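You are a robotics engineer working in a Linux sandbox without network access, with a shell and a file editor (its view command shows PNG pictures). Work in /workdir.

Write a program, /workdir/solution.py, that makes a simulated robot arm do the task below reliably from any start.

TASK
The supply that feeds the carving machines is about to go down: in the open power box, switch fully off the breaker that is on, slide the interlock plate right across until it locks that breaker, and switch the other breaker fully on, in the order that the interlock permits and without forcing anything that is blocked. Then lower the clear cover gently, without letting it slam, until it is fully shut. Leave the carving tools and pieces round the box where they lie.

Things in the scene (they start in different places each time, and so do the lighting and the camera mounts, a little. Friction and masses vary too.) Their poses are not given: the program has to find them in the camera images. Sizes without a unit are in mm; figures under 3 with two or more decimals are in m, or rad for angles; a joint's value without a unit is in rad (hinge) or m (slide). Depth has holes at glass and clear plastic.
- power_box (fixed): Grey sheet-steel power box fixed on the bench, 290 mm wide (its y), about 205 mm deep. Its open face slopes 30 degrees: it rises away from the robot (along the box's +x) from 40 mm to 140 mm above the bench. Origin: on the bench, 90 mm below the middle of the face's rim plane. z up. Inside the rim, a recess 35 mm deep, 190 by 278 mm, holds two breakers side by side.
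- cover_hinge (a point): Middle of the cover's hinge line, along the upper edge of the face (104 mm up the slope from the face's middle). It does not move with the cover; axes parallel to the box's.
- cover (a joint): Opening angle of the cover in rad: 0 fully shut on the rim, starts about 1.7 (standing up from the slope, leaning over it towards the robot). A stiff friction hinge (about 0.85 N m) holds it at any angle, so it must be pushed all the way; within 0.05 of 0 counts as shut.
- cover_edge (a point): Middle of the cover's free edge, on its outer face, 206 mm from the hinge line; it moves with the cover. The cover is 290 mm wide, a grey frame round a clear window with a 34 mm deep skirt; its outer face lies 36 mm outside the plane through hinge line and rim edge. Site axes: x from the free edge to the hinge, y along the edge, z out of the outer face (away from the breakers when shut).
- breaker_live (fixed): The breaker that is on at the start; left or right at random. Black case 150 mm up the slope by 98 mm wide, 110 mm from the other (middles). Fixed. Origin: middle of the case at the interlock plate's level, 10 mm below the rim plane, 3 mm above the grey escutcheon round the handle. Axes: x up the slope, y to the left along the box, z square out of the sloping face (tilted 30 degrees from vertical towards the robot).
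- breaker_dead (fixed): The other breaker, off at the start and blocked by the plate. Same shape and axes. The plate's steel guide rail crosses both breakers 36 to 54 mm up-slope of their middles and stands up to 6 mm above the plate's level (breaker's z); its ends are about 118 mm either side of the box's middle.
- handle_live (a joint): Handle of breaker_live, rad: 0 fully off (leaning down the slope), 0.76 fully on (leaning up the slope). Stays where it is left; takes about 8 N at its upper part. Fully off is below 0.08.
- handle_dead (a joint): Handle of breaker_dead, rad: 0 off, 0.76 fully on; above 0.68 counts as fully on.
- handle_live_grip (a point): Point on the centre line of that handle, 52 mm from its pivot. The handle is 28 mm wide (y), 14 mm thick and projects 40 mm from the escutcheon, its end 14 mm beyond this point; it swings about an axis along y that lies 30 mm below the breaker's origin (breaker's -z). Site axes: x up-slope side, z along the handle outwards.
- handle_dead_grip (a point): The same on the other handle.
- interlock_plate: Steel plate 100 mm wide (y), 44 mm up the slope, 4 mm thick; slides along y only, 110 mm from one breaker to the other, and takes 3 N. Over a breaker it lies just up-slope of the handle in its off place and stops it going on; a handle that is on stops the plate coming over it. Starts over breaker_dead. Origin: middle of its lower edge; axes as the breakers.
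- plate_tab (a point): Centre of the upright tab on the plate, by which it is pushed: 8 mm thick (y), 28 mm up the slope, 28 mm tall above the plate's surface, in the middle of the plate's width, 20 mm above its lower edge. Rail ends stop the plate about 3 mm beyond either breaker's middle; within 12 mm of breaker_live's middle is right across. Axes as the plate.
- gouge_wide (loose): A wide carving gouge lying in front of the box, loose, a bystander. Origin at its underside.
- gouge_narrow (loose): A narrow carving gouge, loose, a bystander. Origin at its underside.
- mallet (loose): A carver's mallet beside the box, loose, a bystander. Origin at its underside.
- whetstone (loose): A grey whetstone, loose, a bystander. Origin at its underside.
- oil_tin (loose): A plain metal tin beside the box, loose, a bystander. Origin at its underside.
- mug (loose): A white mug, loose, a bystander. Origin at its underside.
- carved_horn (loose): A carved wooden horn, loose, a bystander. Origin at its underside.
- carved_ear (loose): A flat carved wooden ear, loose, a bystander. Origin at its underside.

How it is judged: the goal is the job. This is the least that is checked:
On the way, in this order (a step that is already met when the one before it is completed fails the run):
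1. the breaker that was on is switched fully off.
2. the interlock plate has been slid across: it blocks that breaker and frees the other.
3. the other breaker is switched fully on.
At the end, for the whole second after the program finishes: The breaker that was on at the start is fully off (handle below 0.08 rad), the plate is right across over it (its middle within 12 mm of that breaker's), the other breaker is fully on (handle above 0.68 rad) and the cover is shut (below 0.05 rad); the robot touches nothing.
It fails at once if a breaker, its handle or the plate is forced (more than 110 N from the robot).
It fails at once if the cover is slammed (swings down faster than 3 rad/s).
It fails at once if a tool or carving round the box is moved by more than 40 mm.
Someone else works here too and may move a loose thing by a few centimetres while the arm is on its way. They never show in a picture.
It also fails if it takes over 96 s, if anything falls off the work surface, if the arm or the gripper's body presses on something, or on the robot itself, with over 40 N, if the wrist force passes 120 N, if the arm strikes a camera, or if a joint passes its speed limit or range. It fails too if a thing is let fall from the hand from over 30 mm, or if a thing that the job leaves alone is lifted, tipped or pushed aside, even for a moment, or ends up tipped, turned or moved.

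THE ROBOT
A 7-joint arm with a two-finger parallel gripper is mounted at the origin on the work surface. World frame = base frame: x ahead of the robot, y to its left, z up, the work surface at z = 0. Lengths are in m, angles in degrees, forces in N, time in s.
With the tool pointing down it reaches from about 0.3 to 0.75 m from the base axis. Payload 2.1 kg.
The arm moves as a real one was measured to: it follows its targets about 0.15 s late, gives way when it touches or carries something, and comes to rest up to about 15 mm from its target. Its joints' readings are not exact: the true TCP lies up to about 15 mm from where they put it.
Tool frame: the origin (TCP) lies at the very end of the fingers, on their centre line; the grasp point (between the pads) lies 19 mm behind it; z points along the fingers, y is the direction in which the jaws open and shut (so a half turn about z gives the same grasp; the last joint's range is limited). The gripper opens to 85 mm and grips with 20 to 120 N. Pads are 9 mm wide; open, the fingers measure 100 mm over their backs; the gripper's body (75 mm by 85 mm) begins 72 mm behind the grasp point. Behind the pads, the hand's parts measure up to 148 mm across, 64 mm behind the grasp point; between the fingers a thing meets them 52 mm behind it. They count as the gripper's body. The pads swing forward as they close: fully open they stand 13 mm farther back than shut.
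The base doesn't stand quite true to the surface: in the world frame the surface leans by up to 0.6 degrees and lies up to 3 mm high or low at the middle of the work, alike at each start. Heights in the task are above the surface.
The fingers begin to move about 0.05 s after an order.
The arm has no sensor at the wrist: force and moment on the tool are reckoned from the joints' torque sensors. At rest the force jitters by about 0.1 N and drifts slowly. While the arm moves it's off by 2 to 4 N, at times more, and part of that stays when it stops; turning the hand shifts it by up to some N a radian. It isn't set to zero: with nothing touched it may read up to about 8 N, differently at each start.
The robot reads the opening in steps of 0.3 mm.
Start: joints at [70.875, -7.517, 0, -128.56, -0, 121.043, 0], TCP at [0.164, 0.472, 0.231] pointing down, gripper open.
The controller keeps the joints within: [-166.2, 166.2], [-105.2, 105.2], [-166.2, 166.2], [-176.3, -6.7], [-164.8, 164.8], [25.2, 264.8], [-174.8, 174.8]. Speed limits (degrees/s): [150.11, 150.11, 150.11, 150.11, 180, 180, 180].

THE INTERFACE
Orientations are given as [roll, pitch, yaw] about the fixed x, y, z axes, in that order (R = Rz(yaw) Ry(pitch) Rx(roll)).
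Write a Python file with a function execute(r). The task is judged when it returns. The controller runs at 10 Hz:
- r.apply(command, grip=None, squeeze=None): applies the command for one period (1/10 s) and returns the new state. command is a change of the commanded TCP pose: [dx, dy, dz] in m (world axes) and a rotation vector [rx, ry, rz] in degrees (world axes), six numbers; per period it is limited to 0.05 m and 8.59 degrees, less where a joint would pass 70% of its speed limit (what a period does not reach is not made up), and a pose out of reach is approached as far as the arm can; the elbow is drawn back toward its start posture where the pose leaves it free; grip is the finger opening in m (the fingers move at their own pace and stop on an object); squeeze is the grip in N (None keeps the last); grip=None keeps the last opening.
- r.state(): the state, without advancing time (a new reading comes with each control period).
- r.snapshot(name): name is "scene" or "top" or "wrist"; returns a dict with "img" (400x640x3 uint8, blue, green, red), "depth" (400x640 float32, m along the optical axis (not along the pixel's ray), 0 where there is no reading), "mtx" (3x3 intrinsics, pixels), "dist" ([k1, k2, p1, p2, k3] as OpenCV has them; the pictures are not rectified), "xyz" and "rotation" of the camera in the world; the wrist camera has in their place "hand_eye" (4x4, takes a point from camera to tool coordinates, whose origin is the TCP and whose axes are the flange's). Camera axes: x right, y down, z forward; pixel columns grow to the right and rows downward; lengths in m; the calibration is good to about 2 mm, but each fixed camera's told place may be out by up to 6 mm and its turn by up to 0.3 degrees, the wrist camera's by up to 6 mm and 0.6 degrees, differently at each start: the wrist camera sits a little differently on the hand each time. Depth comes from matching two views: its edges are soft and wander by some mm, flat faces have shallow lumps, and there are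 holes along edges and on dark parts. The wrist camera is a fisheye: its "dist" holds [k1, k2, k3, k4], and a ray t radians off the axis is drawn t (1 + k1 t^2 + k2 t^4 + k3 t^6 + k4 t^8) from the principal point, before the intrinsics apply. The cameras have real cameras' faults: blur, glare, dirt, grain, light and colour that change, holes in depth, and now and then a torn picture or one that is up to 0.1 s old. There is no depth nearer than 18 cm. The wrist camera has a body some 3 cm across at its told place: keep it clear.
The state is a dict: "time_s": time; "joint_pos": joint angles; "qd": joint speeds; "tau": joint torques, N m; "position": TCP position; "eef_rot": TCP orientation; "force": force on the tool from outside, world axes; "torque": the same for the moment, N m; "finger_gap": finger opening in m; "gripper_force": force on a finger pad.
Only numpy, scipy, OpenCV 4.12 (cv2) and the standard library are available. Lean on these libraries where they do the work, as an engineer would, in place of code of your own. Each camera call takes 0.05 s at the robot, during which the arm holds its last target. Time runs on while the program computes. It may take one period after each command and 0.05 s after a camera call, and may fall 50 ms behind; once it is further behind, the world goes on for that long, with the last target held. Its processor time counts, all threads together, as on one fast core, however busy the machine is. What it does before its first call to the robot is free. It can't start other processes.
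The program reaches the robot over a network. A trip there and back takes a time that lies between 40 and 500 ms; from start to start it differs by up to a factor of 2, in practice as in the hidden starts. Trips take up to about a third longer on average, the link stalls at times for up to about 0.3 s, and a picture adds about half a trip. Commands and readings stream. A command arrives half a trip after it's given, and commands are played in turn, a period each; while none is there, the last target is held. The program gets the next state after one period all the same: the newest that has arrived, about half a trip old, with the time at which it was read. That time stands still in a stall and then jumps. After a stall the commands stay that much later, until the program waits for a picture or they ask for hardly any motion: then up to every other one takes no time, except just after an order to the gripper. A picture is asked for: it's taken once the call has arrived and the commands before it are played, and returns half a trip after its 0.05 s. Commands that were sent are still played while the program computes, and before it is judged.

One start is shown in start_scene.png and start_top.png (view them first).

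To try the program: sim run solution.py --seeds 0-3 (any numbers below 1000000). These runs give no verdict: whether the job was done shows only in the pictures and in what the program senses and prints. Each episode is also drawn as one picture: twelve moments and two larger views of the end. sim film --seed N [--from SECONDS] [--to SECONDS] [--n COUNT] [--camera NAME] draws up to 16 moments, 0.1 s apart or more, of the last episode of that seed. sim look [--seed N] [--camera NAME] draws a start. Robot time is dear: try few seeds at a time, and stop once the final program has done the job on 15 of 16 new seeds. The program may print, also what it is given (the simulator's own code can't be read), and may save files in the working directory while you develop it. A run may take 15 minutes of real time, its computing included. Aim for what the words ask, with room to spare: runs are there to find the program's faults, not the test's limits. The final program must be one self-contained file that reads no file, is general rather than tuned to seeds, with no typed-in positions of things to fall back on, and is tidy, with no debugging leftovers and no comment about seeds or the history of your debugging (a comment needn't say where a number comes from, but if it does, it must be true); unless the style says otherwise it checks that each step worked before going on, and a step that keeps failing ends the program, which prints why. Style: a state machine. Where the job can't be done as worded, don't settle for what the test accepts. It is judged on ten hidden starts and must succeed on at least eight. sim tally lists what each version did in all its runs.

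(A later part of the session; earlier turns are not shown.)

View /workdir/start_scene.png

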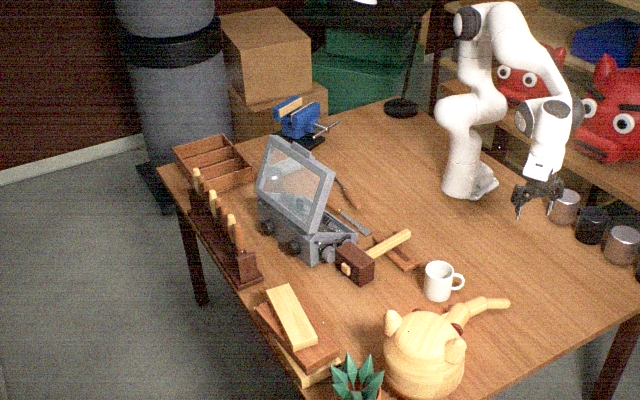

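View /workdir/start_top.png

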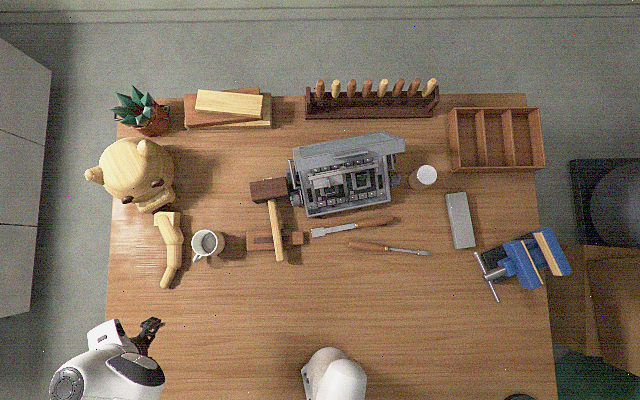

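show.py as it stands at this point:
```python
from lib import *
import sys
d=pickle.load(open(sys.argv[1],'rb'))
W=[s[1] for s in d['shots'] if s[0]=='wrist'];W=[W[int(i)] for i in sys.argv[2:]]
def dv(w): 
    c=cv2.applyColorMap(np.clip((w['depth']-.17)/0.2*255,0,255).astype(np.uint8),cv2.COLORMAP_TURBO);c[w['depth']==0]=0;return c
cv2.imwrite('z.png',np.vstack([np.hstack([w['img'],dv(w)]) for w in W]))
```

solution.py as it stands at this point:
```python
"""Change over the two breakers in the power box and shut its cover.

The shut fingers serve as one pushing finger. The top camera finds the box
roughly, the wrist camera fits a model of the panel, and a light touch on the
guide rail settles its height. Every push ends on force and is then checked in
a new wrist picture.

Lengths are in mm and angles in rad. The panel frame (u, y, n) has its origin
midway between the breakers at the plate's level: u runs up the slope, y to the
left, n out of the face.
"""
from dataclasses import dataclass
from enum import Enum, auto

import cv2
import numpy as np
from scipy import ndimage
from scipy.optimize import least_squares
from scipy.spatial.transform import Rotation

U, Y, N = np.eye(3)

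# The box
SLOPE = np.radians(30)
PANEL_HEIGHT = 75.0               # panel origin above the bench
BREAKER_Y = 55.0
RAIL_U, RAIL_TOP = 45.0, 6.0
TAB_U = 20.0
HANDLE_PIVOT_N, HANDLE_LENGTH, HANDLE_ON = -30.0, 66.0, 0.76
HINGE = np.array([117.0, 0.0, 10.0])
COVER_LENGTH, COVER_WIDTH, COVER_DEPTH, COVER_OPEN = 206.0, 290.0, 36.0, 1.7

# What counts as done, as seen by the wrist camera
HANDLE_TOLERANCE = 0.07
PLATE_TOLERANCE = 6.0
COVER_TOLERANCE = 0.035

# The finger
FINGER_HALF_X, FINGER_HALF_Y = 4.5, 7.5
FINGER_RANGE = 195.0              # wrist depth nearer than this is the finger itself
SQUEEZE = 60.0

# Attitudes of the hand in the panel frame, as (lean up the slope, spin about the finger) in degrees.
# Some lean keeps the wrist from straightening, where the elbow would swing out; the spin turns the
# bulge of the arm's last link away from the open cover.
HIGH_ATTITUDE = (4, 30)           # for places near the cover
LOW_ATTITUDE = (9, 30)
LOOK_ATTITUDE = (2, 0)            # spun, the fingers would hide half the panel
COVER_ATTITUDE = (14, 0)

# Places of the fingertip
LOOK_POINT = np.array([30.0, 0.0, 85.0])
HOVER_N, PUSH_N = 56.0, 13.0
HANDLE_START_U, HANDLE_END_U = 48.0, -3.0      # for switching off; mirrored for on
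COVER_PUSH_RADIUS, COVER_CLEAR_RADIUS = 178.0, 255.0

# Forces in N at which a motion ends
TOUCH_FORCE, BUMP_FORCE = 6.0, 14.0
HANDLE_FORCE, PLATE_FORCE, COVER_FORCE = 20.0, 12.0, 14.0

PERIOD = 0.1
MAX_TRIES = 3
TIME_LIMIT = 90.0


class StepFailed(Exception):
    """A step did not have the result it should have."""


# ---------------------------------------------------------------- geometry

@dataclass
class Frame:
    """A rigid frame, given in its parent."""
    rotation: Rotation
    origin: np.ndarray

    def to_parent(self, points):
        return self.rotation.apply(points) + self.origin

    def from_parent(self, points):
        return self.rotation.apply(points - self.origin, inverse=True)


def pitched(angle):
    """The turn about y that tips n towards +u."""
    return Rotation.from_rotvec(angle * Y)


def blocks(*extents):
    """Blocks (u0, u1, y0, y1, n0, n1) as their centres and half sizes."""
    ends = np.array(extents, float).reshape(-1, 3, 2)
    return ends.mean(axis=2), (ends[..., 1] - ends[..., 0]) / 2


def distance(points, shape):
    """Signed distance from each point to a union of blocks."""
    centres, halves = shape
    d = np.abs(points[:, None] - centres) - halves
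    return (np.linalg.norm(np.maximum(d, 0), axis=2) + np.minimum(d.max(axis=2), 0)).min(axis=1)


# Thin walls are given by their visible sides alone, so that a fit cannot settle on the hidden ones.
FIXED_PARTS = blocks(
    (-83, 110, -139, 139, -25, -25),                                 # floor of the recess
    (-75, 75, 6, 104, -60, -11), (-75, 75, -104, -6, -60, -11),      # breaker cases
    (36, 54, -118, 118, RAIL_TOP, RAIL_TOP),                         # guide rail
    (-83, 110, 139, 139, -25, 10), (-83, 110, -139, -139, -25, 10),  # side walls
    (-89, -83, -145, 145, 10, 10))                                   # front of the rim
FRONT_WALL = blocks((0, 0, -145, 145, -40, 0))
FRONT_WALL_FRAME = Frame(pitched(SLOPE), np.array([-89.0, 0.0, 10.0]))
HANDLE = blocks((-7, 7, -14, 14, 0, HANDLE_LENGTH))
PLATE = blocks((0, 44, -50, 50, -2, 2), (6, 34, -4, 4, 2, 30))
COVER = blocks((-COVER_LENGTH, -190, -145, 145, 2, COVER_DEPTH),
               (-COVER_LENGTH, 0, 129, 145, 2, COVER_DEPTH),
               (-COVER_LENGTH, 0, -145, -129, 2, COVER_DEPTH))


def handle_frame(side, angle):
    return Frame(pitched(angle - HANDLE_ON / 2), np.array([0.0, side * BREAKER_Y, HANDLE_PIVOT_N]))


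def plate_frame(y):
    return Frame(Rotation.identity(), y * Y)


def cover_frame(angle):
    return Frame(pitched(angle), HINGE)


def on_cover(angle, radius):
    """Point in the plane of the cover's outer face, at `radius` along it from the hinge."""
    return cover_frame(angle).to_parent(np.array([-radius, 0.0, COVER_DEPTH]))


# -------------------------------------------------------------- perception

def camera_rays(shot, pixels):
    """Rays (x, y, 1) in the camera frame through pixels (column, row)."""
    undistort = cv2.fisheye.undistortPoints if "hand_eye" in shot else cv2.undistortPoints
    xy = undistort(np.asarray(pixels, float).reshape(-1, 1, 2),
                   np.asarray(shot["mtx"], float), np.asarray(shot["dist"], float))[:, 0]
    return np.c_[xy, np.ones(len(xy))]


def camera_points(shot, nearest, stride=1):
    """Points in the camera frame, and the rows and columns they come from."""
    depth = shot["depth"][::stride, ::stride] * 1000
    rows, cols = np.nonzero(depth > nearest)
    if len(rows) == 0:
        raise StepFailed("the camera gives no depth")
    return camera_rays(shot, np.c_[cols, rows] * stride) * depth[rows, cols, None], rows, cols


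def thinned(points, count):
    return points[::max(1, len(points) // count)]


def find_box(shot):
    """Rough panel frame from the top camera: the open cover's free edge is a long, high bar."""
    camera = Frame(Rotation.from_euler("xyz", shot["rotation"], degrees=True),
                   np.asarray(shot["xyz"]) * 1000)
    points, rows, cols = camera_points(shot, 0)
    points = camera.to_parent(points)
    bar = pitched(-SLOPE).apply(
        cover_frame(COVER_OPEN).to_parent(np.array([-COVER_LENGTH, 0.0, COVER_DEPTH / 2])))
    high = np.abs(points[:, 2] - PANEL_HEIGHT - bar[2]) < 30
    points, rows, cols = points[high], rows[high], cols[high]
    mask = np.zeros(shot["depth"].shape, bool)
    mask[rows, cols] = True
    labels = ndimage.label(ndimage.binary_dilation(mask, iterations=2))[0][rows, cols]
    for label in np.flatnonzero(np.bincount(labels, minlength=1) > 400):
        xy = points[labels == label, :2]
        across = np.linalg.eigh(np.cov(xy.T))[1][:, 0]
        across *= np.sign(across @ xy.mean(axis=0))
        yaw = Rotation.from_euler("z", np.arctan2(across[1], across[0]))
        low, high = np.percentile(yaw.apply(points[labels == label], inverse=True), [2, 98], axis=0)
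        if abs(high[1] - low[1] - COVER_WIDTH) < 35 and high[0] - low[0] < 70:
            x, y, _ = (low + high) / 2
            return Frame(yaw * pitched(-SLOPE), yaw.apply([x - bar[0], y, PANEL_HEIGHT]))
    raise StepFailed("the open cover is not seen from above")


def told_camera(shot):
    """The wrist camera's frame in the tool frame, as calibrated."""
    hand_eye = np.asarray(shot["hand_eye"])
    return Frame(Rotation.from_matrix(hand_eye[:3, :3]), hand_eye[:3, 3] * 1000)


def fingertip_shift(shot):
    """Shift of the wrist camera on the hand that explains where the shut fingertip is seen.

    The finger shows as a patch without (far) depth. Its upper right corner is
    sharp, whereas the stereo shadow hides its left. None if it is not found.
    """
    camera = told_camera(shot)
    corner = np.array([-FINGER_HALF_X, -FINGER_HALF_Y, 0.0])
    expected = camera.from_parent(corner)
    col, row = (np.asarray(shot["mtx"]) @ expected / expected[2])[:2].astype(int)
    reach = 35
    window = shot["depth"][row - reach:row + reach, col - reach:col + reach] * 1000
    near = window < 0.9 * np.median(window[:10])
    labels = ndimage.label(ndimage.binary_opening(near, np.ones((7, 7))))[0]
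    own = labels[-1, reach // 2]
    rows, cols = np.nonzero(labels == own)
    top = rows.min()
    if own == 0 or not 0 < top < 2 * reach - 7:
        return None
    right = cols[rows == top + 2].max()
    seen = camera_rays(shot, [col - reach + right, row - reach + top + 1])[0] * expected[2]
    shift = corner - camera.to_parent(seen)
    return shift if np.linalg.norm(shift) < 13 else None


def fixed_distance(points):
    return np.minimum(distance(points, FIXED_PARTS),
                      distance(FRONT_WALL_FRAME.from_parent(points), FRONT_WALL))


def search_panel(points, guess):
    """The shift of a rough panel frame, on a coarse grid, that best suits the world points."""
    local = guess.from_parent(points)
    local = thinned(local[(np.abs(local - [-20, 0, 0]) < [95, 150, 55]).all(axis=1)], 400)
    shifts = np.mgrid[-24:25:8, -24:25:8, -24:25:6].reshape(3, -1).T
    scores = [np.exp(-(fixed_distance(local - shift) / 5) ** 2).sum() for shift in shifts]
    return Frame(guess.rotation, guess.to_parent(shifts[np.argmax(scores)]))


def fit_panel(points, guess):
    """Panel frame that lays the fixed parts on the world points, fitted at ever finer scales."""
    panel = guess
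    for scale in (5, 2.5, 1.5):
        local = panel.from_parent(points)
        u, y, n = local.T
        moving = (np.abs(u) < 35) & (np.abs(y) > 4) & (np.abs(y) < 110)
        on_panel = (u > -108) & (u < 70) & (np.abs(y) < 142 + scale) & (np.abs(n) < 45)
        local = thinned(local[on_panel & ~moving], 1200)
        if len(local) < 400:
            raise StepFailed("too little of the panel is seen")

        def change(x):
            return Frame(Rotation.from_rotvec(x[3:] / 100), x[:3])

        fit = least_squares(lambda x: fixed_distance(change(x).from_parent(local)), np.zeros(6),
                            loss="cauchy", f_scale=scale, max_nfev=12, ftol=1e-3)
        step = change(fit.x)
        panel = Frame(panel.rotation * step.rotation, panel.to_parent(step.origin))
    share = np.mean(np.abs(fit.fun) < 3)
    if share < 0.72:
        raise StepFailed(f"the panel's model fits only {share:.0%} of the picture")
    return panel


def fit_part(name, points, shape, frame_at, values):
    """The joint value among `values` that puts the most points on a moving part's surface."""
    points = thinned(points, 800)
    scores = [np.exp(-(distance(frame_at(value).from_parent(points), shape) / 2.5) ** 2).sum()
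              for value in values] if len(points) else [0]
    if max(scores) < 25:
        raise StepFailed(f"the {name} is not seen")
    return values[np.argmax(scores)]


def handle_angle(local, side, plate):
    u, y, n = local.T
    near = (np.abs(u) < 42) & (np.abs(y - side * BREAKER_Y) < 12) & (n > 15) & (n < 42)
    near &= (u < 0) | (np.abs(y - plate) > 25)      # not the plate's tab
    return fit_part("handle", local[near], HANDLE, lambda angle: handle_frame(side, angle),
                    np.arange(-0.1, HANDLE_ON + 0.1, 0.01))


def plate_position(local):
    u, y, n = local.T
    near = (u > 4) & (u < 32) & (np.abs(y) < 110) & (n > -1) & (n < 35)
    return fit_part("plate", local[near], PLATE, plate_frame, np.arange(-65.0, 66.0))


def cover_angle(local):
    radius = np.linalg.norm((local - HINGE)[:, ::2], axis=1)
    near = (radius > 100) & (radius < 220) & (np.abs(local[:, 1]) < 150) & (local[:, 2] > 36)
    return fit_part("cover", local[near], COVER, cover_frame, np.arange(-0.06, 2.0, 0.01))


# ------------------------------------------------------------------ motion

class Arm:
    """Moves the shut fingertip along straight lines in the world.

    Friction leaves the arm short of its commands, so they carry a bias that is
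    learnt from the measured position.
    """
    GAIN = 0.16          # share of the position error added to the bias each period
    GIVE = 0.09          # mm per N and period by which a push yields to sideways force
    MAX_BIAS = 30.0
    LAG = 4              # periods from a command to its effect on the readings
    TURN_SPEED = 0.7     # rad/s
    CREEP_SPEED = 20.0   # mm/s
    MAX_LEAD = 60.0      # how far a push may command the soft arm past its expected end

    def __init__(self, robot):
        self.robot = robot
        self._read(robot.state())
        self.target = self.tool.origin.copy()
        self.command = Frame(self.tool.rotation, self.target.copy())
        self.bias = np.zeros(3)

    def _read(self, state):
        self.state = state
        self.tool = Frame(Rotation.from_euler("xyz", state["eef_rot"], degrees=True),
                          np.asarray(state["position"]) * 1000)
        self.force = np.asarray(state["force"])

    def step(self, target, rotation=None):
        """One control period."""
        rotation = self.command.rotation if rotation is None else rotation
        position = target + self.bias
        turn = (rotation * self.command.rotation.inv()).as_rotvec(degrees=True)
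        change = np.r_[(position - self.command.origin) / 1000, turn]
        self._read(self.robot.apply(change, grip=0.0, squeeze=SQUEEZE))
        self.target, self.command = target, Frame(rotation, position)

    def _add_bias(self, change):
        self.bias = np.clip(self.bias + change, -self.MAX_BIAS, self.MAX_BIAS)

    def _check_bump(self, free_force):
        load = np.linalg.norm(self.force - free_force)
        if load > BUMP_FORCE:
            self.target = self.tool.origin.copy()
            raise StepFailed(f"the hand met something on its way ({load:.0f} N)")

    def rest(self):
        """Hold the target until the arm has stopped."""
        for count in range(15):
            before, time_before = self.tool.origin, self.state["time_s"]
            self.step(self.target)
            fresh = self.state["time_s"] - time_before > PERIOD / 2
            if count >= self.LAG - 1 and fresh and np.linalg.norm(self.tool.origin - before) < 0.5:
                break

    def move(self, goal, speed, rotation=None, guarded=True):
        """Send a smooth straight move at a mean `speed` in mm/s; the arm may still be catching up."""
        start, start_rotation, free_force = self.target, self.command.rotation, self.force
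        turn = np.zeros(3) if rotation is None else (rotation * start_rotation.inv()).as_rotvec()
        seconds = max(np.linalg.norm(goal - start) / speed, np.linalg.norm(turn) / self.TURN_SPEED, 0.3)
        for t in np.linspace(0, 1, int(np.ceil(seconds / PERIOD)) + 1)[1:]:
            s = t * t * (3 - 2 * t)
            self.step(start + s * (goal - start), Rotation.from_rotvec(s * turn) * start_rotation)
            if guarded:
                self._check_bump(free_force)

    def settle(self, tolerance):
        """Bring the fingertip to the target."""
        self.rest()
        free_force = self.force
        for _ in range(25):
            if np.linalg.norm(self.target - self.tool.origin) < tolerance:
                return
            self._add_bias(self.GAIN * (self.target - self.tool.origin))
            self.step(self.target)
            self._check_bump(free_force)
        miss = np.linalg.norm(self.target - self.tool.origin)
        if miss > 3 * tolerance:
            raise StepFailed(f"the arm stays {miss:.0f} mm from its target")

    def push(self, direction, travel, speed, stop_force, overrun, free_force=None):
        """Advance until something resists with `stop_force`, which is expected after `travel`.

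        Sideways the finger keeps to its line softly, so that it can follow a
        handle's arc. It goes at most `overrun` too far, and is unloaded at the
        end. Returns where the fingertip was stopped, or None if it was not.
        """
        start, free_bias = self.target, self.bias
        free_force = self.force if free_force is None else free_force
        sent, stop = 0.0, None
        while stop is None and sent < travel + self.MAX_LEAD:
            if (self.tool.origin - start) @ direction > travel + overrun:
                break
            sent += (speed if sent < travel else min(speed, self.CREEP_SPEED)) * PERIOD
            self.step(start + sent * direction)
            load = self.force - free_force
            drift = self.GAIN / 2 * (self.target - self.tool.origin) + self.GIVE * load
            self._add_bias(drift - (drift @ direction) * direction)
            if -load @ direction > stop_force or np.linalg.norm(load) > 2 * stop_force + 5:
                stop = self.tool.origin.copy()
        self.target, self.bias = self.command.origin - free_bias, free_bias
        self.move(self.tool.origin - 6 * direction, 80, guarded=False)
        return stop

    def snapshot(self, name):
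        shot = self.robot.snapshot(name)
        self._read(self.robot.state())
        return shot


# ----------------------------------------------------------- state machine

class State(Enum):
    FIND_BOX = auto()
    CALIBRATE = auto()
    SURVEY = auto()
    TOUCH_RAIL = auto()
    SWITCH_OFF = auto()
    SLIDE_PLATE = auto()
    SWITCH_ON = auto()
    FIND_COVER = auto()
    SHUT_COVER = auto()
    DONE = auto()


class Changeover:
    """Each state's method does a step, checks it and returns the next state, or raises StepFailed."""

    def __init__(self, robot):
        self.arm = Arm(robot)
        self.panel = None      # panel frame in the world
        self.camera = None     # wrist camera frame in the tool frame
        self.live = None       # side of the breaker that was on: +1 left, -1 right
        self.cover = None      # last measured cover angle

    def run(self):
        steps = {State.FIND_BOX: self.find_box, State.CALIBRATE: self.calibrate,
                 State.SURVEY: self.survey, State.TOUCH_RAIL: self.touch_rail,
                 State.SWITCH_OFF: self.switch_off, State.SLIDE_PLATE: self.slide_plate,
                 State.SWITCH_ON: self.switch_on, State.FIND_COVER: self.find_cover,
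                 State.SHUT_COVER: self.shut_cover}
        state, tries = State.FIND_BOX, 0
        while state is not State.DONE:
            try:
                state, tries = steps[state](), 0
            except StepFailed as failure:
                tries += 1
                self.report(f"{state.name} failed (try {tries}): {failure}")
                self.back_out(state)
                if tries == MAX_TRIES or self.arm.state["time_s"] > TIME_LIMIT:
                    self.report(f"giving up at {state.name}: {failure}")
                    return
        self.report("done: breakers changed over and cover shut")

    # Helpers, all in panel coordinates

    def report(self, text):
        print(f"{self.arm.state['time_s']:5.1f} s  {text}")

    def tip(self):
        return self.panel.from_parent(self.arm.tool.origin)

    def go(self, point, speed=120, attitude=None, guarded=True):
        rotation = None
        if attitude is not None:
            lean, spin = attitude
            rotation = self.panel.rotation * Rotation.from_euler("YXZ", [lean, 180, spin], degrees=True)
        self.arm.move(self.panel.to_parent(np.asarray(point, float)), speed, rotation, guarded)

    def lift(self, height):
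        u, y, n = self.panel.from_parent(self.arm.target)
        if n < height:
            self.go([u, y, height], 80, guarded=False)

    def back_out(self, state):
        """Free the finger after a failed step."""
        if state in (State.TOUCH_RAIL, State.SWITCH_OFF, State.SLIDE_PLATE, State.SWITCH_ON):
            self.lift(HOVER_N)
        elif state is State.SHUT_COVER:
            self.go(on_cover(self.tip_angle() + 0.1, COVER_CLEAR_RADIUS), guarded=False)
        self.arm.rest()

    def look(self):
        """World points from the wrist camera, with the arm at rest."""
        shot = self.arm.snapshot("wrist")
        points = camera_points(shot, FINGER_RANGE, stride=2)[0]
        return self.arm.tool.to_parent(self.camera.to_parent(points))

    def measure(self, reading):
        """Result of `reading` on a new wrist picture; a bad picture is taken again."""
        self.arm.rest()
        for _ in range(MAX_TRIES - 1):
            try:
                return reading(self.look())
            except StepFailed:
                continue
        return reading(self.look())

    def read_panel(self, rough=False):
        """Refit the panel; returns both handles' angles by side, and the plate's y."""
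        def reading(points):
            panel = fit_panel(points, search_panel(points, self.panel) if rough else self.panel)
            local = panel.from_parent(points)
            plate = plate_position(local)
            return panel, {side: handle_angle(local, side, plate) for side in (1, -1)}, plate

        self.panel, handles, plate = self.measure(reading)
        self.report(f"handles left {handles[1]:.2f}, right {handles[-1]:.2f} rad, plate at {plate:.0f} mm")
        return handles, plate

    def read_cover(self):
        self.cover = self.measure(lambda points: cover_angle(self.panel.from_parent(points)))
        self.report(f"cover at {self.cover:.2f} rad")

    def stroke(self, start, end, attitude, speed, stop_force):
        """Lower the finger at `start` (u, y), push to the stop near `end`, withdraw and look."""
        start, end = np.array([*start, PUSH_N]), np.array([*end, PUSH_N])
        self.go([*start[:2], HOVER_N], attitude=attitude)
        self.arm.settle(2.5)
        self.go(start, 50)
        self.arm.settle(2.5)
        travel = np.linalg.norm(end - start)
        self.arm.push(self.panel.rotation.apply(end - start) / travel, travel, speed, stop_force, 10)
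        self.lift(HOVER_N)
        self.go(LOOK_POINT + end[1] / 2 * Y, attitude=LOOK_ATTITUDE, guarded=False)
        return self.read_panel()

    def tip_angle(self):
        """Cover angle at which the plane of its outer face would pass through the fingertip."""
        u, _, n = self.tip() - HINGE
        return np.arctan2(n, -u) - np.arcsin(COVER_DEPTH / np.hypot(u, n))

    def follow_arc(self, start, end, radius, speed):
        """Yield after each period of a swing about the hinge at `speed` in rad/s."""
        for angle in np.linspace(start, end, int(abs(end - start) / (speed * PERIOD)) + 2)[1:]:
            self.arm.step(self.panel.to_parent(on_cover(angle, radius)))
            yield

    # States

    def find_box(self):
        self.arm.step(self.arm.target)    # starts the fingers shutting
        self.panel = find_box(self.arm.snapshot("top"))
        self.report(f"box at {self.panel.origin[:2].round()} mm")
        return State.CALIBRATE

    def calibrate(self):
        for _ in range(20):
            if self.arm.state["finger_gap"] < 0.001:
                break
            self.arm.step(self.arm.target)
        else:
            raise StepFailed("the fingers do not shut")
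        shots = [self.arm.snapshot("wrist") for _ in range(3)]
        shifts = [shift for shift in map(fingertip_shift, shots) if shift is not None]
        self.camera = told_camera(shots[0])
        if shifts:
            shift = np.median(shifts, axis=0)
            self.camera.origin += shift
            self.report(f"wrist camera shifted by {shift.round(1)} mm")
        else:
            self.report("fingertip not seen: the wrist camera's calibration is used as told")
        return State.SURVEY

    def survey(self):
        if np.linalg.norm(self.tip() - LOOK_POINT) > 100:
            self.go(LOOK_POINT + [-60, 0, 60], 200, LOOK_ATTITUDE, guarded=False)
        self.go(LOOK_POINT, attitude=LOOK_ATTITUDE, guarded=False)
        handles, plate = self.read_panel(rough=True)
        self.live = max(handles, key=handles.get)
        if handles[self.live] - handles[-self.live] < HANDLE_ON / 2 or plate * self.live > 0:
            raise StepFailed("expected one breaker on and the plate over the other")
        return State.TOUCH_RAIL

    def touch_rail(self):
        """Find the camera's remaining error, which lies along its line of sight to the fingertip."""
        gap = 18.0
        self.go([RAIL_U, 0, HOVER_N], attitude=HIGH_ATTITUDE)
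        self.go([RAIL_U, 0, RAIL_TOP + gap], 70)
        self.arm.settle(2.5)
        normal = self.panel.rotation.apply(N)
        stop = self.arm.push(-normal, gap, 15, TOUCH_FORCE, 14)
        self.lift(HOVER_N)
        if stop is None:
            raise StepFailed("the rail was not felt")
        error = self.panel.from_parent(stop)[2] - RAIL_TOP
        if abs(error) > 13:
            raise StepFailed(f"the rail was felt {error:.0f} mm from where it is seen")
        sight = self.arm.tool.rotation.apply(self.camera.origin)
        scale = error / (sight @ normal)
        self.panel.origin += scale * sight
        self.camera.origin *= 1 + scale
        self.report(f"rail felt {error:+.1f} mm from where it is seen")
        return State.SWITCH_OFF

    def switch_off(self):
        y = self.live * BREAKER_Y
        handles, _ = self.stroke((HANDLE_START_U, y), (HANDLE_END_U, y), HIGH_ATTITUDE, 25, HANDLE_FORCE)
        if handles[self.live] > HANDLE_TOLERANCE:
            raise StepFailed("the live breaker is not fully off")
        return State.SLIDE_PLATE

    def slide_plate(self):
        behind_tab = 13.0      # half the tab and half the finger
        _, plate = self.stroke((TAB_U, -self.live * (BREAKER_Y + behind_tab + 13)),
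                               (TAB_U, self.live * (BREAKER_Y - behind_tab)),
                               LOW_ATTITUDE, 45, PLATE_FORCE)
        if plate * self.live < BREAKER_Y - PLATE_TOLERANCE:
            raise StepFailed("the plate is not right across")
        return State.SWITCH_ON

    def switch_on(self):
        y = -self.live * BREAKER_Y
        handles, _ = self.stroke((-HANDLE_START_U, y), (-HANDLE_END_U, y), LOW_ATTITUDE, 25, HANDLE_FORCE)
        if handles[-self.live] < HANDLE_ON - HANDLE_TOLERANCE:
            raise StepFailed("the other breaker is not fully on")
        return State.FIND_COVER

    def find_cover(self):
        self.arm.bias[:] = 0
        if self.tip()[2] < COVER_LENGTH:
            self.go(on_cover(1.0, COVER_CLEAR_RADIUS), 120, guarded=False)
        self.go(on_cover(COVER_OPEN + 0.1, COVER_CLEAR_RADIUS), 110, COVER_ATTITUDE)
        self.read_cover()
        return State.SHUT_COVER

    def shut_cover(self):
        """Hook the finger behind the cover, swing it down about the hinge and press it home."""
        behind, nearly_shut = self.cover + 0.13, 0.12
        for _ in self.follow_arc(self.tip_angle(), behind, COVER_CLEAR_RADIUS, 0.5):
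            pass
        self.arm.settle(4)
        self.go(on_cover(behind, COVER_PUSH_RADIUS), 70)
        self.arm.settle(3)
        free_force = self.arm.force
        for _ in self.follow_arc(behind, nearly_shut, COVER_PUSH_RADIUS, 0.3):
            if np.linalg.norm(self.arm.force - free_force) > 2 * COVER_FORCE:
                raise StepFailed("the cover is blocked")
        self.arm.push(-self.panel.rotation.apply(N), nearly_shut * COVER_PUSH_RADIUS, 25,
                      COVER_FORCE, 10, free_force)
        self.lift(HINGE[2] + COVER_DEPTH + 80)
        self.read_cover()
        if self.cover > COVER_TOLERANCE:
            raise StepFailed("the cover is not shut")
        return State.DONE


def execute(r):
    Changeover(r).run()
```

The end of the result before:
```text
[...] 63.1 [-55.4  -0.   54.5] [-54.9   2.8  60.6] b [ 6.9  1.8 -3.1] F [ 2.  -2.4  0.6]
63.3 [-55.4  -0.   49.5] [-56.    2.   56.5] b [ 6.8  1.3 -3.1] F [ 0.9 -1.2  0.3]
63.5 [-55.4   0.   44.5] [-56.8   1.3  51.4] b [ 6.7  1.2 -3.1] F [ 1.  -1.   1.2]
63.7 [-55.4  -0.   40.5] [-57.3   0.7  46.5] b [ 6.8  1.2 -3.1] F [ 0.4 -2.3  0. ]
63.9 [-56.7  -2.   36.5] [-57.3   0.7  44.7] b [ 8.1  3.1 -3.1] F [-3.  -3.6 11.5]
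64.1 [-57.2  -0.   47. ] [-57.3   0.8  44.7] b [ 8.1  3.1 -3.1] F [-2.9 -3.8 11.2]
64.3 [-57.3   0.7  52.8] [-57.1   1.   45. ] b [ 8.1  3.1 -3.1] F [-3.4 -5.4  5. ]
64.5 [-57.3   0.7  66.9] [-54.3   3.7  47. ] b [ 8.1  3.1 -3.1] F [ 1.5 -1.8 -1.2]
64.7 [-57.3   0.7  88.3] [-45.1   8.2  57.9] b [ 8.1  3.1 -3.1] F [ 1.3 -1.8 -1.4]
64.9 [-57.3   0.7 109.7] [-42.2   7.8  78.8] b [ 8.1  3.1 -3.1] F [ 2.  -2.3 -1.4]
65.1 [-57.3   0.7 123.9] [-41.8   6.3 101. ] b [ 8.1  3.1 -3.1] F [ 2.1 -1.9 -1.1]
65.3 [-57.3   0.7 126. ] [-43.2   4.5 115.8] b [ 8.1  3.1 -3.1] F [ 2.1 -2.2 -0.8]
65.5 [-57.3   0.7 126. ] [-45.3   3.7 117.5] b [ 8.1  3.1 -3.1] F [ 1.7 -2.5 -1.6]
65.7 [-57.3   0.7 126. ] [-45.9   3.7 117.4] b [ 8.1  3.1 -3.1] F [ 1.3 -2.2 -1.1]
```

View /workdir/pics/film_12_5.png

```bash
cd /workdir; python3 show.py data/r_15790176136990.pkl -3 -2 -1; sim film --seed 5 --from 55 --to 65 --n 12 --camera scene
```

View /workdir/z.png

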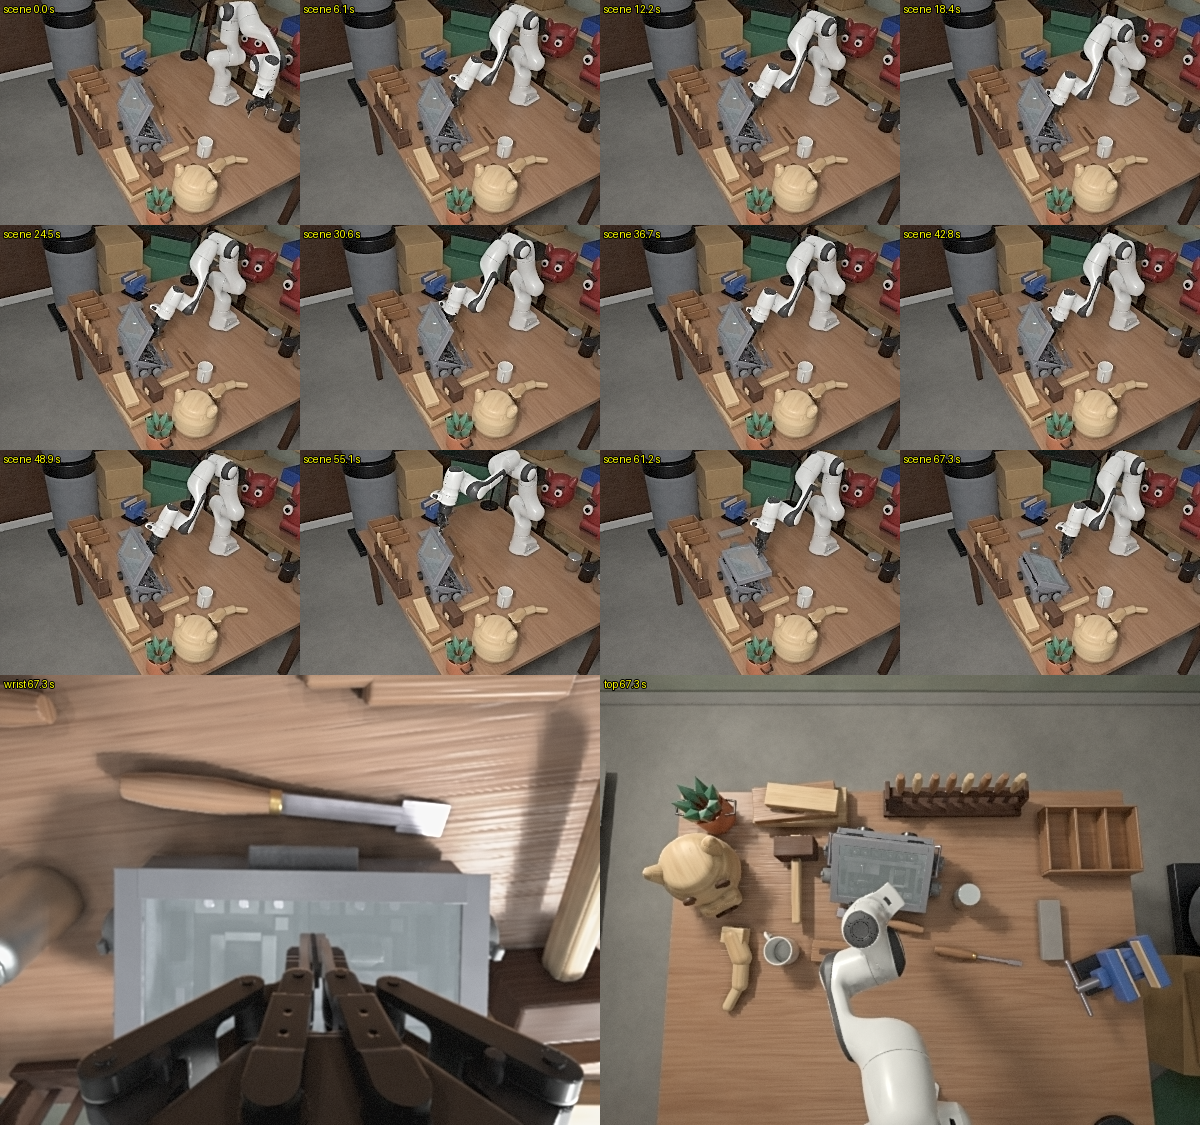

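```text
picture: /workdir/pics/part_0_5.png
```

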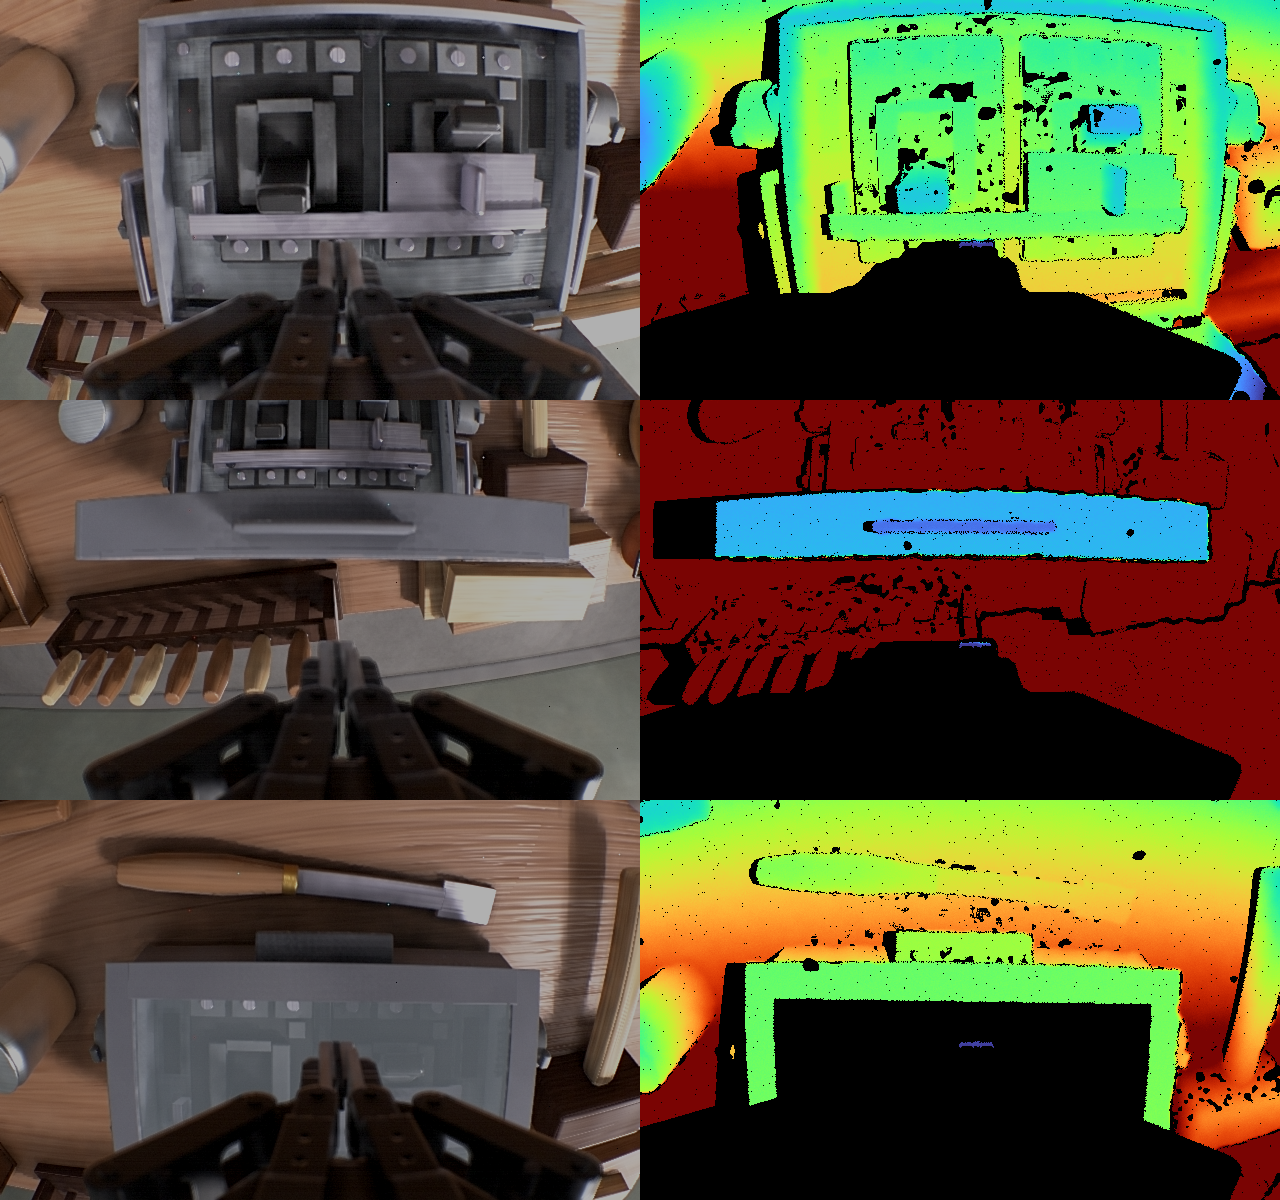

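View /workdir/pics/part_0_5.png

```bash
cd /workdir; python3 - <<'E'
s=open('solution.py').read()
def rep(a,b,c=1):
    global s
    assert s.count(a)>=1,a
    s=s.replace(a,b)
def between(a,b,new):
    global s
    i=s.index(a);j=s.index(b,i);s=s[:i]+new+s[j:]
rep("[30.0, 0.0, 85.0]","[28.0, 0.0, 95.0]")
rep("HOVER_N, PUSH_N = 56.0, 13.0","TRAVEL_N, HOVER_N, PUSH_N = 76.0, 46.0, 13.0")
rep("HANDLE_START_U, HANDLE_END_U = 48.0, -3.0  ","HANDLE_START_U, HANDLE_END_U = 51.0, -3.0  ")
rep("self.lift(HOVER_N)","self.lift(TRAVEL_N)")
between("        self.go([*start[:2], HOVER_N], att","        travel = np.linalg.norm(end",'''        self.lower(*start[:2], HOVER_N, attitude)
        self.go(start, 35)
        self.arm.settle(2.5)
''')
rep('''    def lift(self, height):''','''    def lower(self, u, y, n, attitude):
        """Arrive from above, so that the bias learnt here holds for the rest of the way down."""
        self.go([u, y, TRAVEL_N], attitude=attitude)
        self.go([u, y, n], 50)
        self.arm.settle(2.5)

    def lift(self, height):''')
between("        self.go([RAIL_U, 0, HOVER_N]","        normal = self.panel","        self.lower(RAIL_U, 0, RAIL_TOP + gap, HIGH_ATTITUDE)\n")
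between("    def measure(self","    def read_panel",'''    def measure(self, reading):
        """Result of `reading` on new wrist pictures. More are added while it fails, to fill holes."""
        self.arm.rest()
        clouds = [self.look()]
        while True:
            clouds.append(self.look())
            try:
                return reading(np.vstack(clouds))
            except StepFailed:
                if len(clouds) > MAX_TRIES:
                    raise

''')
rep('''    def _check_bump(self, free_force):
        load = np.linalg.norm(self.force - free_force)
        if load > BUMP_FORCE:''','''    def _check_bump(self, free_force, limit=BUMP_FORCE):
        load = np.linalg.norm(self.force - free_force)
        if load > limit:''')
rep('''    def settle(self''','''    def follow(self, path, limit):
        """Send one point of `path` each period, unless the load passes `limit`."""
        free_force = self.force
        for point in path:
            self.step(point)
            self._check_bump(free_force, limit)

    def settle(self''')
between("    def follow_arc","    # States",'''    def swing(self, start, end, radius, speed):
        """Move about the hinge from one cover angle to another, at `speed` in rad/s."""
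        angles = np.linspace(start, end, int(abs(end - start) / (speed * PERIOD)) + 2)[1:]
        self.arm.follow([self.panel.to_parent(on_cover(angle, radius)) for angle in angles], SWING_FORCE)

''')
rep("TOUCH_FORCE, BUMP_FORCE = 6.0, 14.0","TOUCH_FORCE, BUMP_FORCE, SWING_FORCE = 6.0, 14.0, 25.0")
between("        behind, nearly_shut =","        self.arm.push(-self.panel",'''        behind, nearly_shut = max(self.cover + 0.14, 0.6), 0.12
        self.swing(self.tip_angle(), behind, COVER_CLEAR_RADIUS, 0.5)
        self.go(on_cover(behind, COVER_LENGTH + 25), 60)
        self.arm.settle(4)
        self.go(on_cover(behind, COVER_PUSH_RADIUS), 50)
        self.arm.settle(3)
        free_force = self.arm.force
        self.swing(behind, nearly_shut, COVER_PUSH_RADIUS, 0.3)
''')
open('solution.py','w').write(s)
E
cat solution.py wrap.txt > dev.py; sim run dev.py --seeds 10-13 | tee out.txt
```

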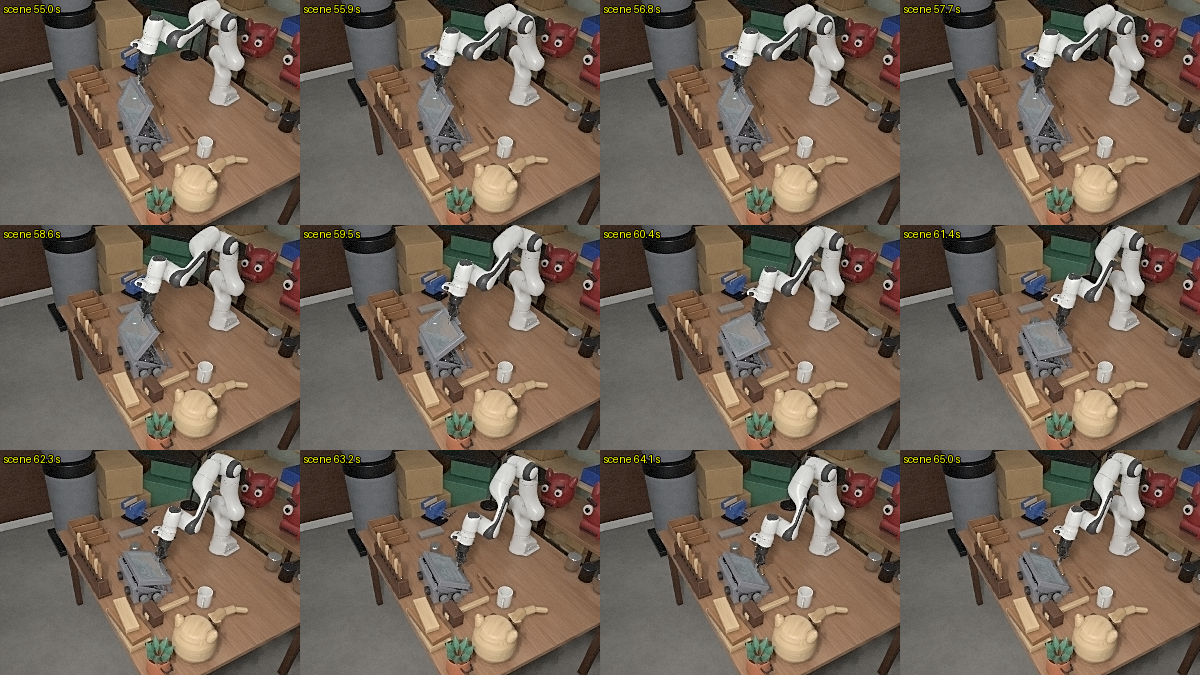

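```text
seed 10: ran (66.23 s, 0.18 s of it while the program computed)
  peaks (forces smoothed over 0.04 s; joint_speed as a share of its limit): {'wrist_N': 24.93, 'joint_speed': 0.35}
  printed:
      0.2 s  box at [665. -70.] mm
      1.3 s  wrist camera shifted by [-4.  -4.   1.1] mm
      6.7 s  handles left -0.01, right 0.75 rad, plate at 55 mm
     12.8 s  rail felt +2.3 mm from where it is seen
     24.3 s  handles left -0.01, right -0.02 rad, plate at 55 mm
     35.9 s  handles left -0.01, right -0.03 rad, plate at -58 mm
     47.4 s  handles left 0.76, right -0.01 rad, plate at -58 mm
     51.6 s  cover at 1.75 rad
     64.8 s  cover at -0.01 rad
     64.8 s  done: breakers changed over and cover shut
    data/r_15985741181650.pkl
seed 11: ran (65.43 s, 0.21 s of it while the program computed)
  peaks (forces smoothed over 0.04 s; joint_speed as a share of its limit): {'wrist_N': 24.61, 'joint_speed': 0.35}
  printed:
      0.3 s  box at [600.   3.] mm
      1.4 s  wrist camera shifted by [-4.9  2.7  1.4] mm
      6.3 s  handles left 0.74, right -0.00 rad, plate at -55 mm
     12.4 s  rail felt -0.9 mm from where it is seen
     24.3 s  handles left -0.03, right -0.00 rad, plate at -55 mm
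     34.7 s  handles left -0.03, right -0.00 rad, plate at 59 mm
     46.4 s  handles left -0.02, right 0.76 rad, plate at 58 mm
     50.4 s  cover at 1.71 rad
     64.0 s  cover at -0.01 rad
     64.0 s  done: breakers changed over and cover shut
    data/r_15984665887931.pkl
seed 12: ran (65.83 s, 0.22 s of it while the program computed)
  peaks (forces smoothed over 0.04 s; joint_speed as a share of its limit): {'wrist_N': 24.48, 'joint_speed': 0.49}
  printed:
      0.2 s  box at [ 597. -115.] mm
      1.3 s  wrist camera shifted by [-2.3  0.5  0.6] mm
      6.6 s  handles left -0.01, right 0.72 rad, plate at 56 mm
     13.1 s  rail felt -4.0 mm from where it is seen
     24.8 s  handles left -0.00, right -0.01 rad, plate at 55 mm
     35.7 s  handles left -0.01, right -0.02 rad, plate at -58 mm
     47.5 s  handles left 0.76, right -0.01 rad, plate at -58 mm
     51.7 s  cover at 1.60 rad
     64.4 s  cover at -0.01 rad
     64.4 s  done: breakers changed over and cover shut
    data/r_15983850273672.pkl
seed 13: ran (66.48 s, 0.23 s of it while the program computed)
  peaks (forces smoothed over 0.04 s; joint_speed as a share of its limit): {'wrist_N': 22.38, 'joint_speed': 0.31}
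  printed:
      0.2 s  box at [652.  91.] mm
      1.1 s  wrist camera shifted by [-2.8  4.5  0.8] mm
      5.4 s  handles left -0.00, right 0.73 rad, plate at 56 mm
     12.0 s  rail felt -3.4 mm from where it is seen
     23.9 s  handles left 0.01, right -0.02 rad, plate at 55 mm
     36.9 s  handles left 0.01, right -0.02 rad, plate at -58 mm
     47.9 s  handles left 0.77, right -0.02 rad, plate at -58 mm
     51.9 s  cover at 1.69 rad
     65.1 s  cover at -0.01 rad
     65.1 s  done: breakers changed over and cover shut
    data/r_15983952285324.pkl
seed 10 drawn, picture: /workdir/pics/film_16_10.png
seed 11 drawn, picture: /workdir/pics/film_16_11.png
seed 12 drawn, picture: /workdir/pics/film_16_12.png
seed 13 drawn, picture: /workdir/pics/film_16_13.png
4 run
```

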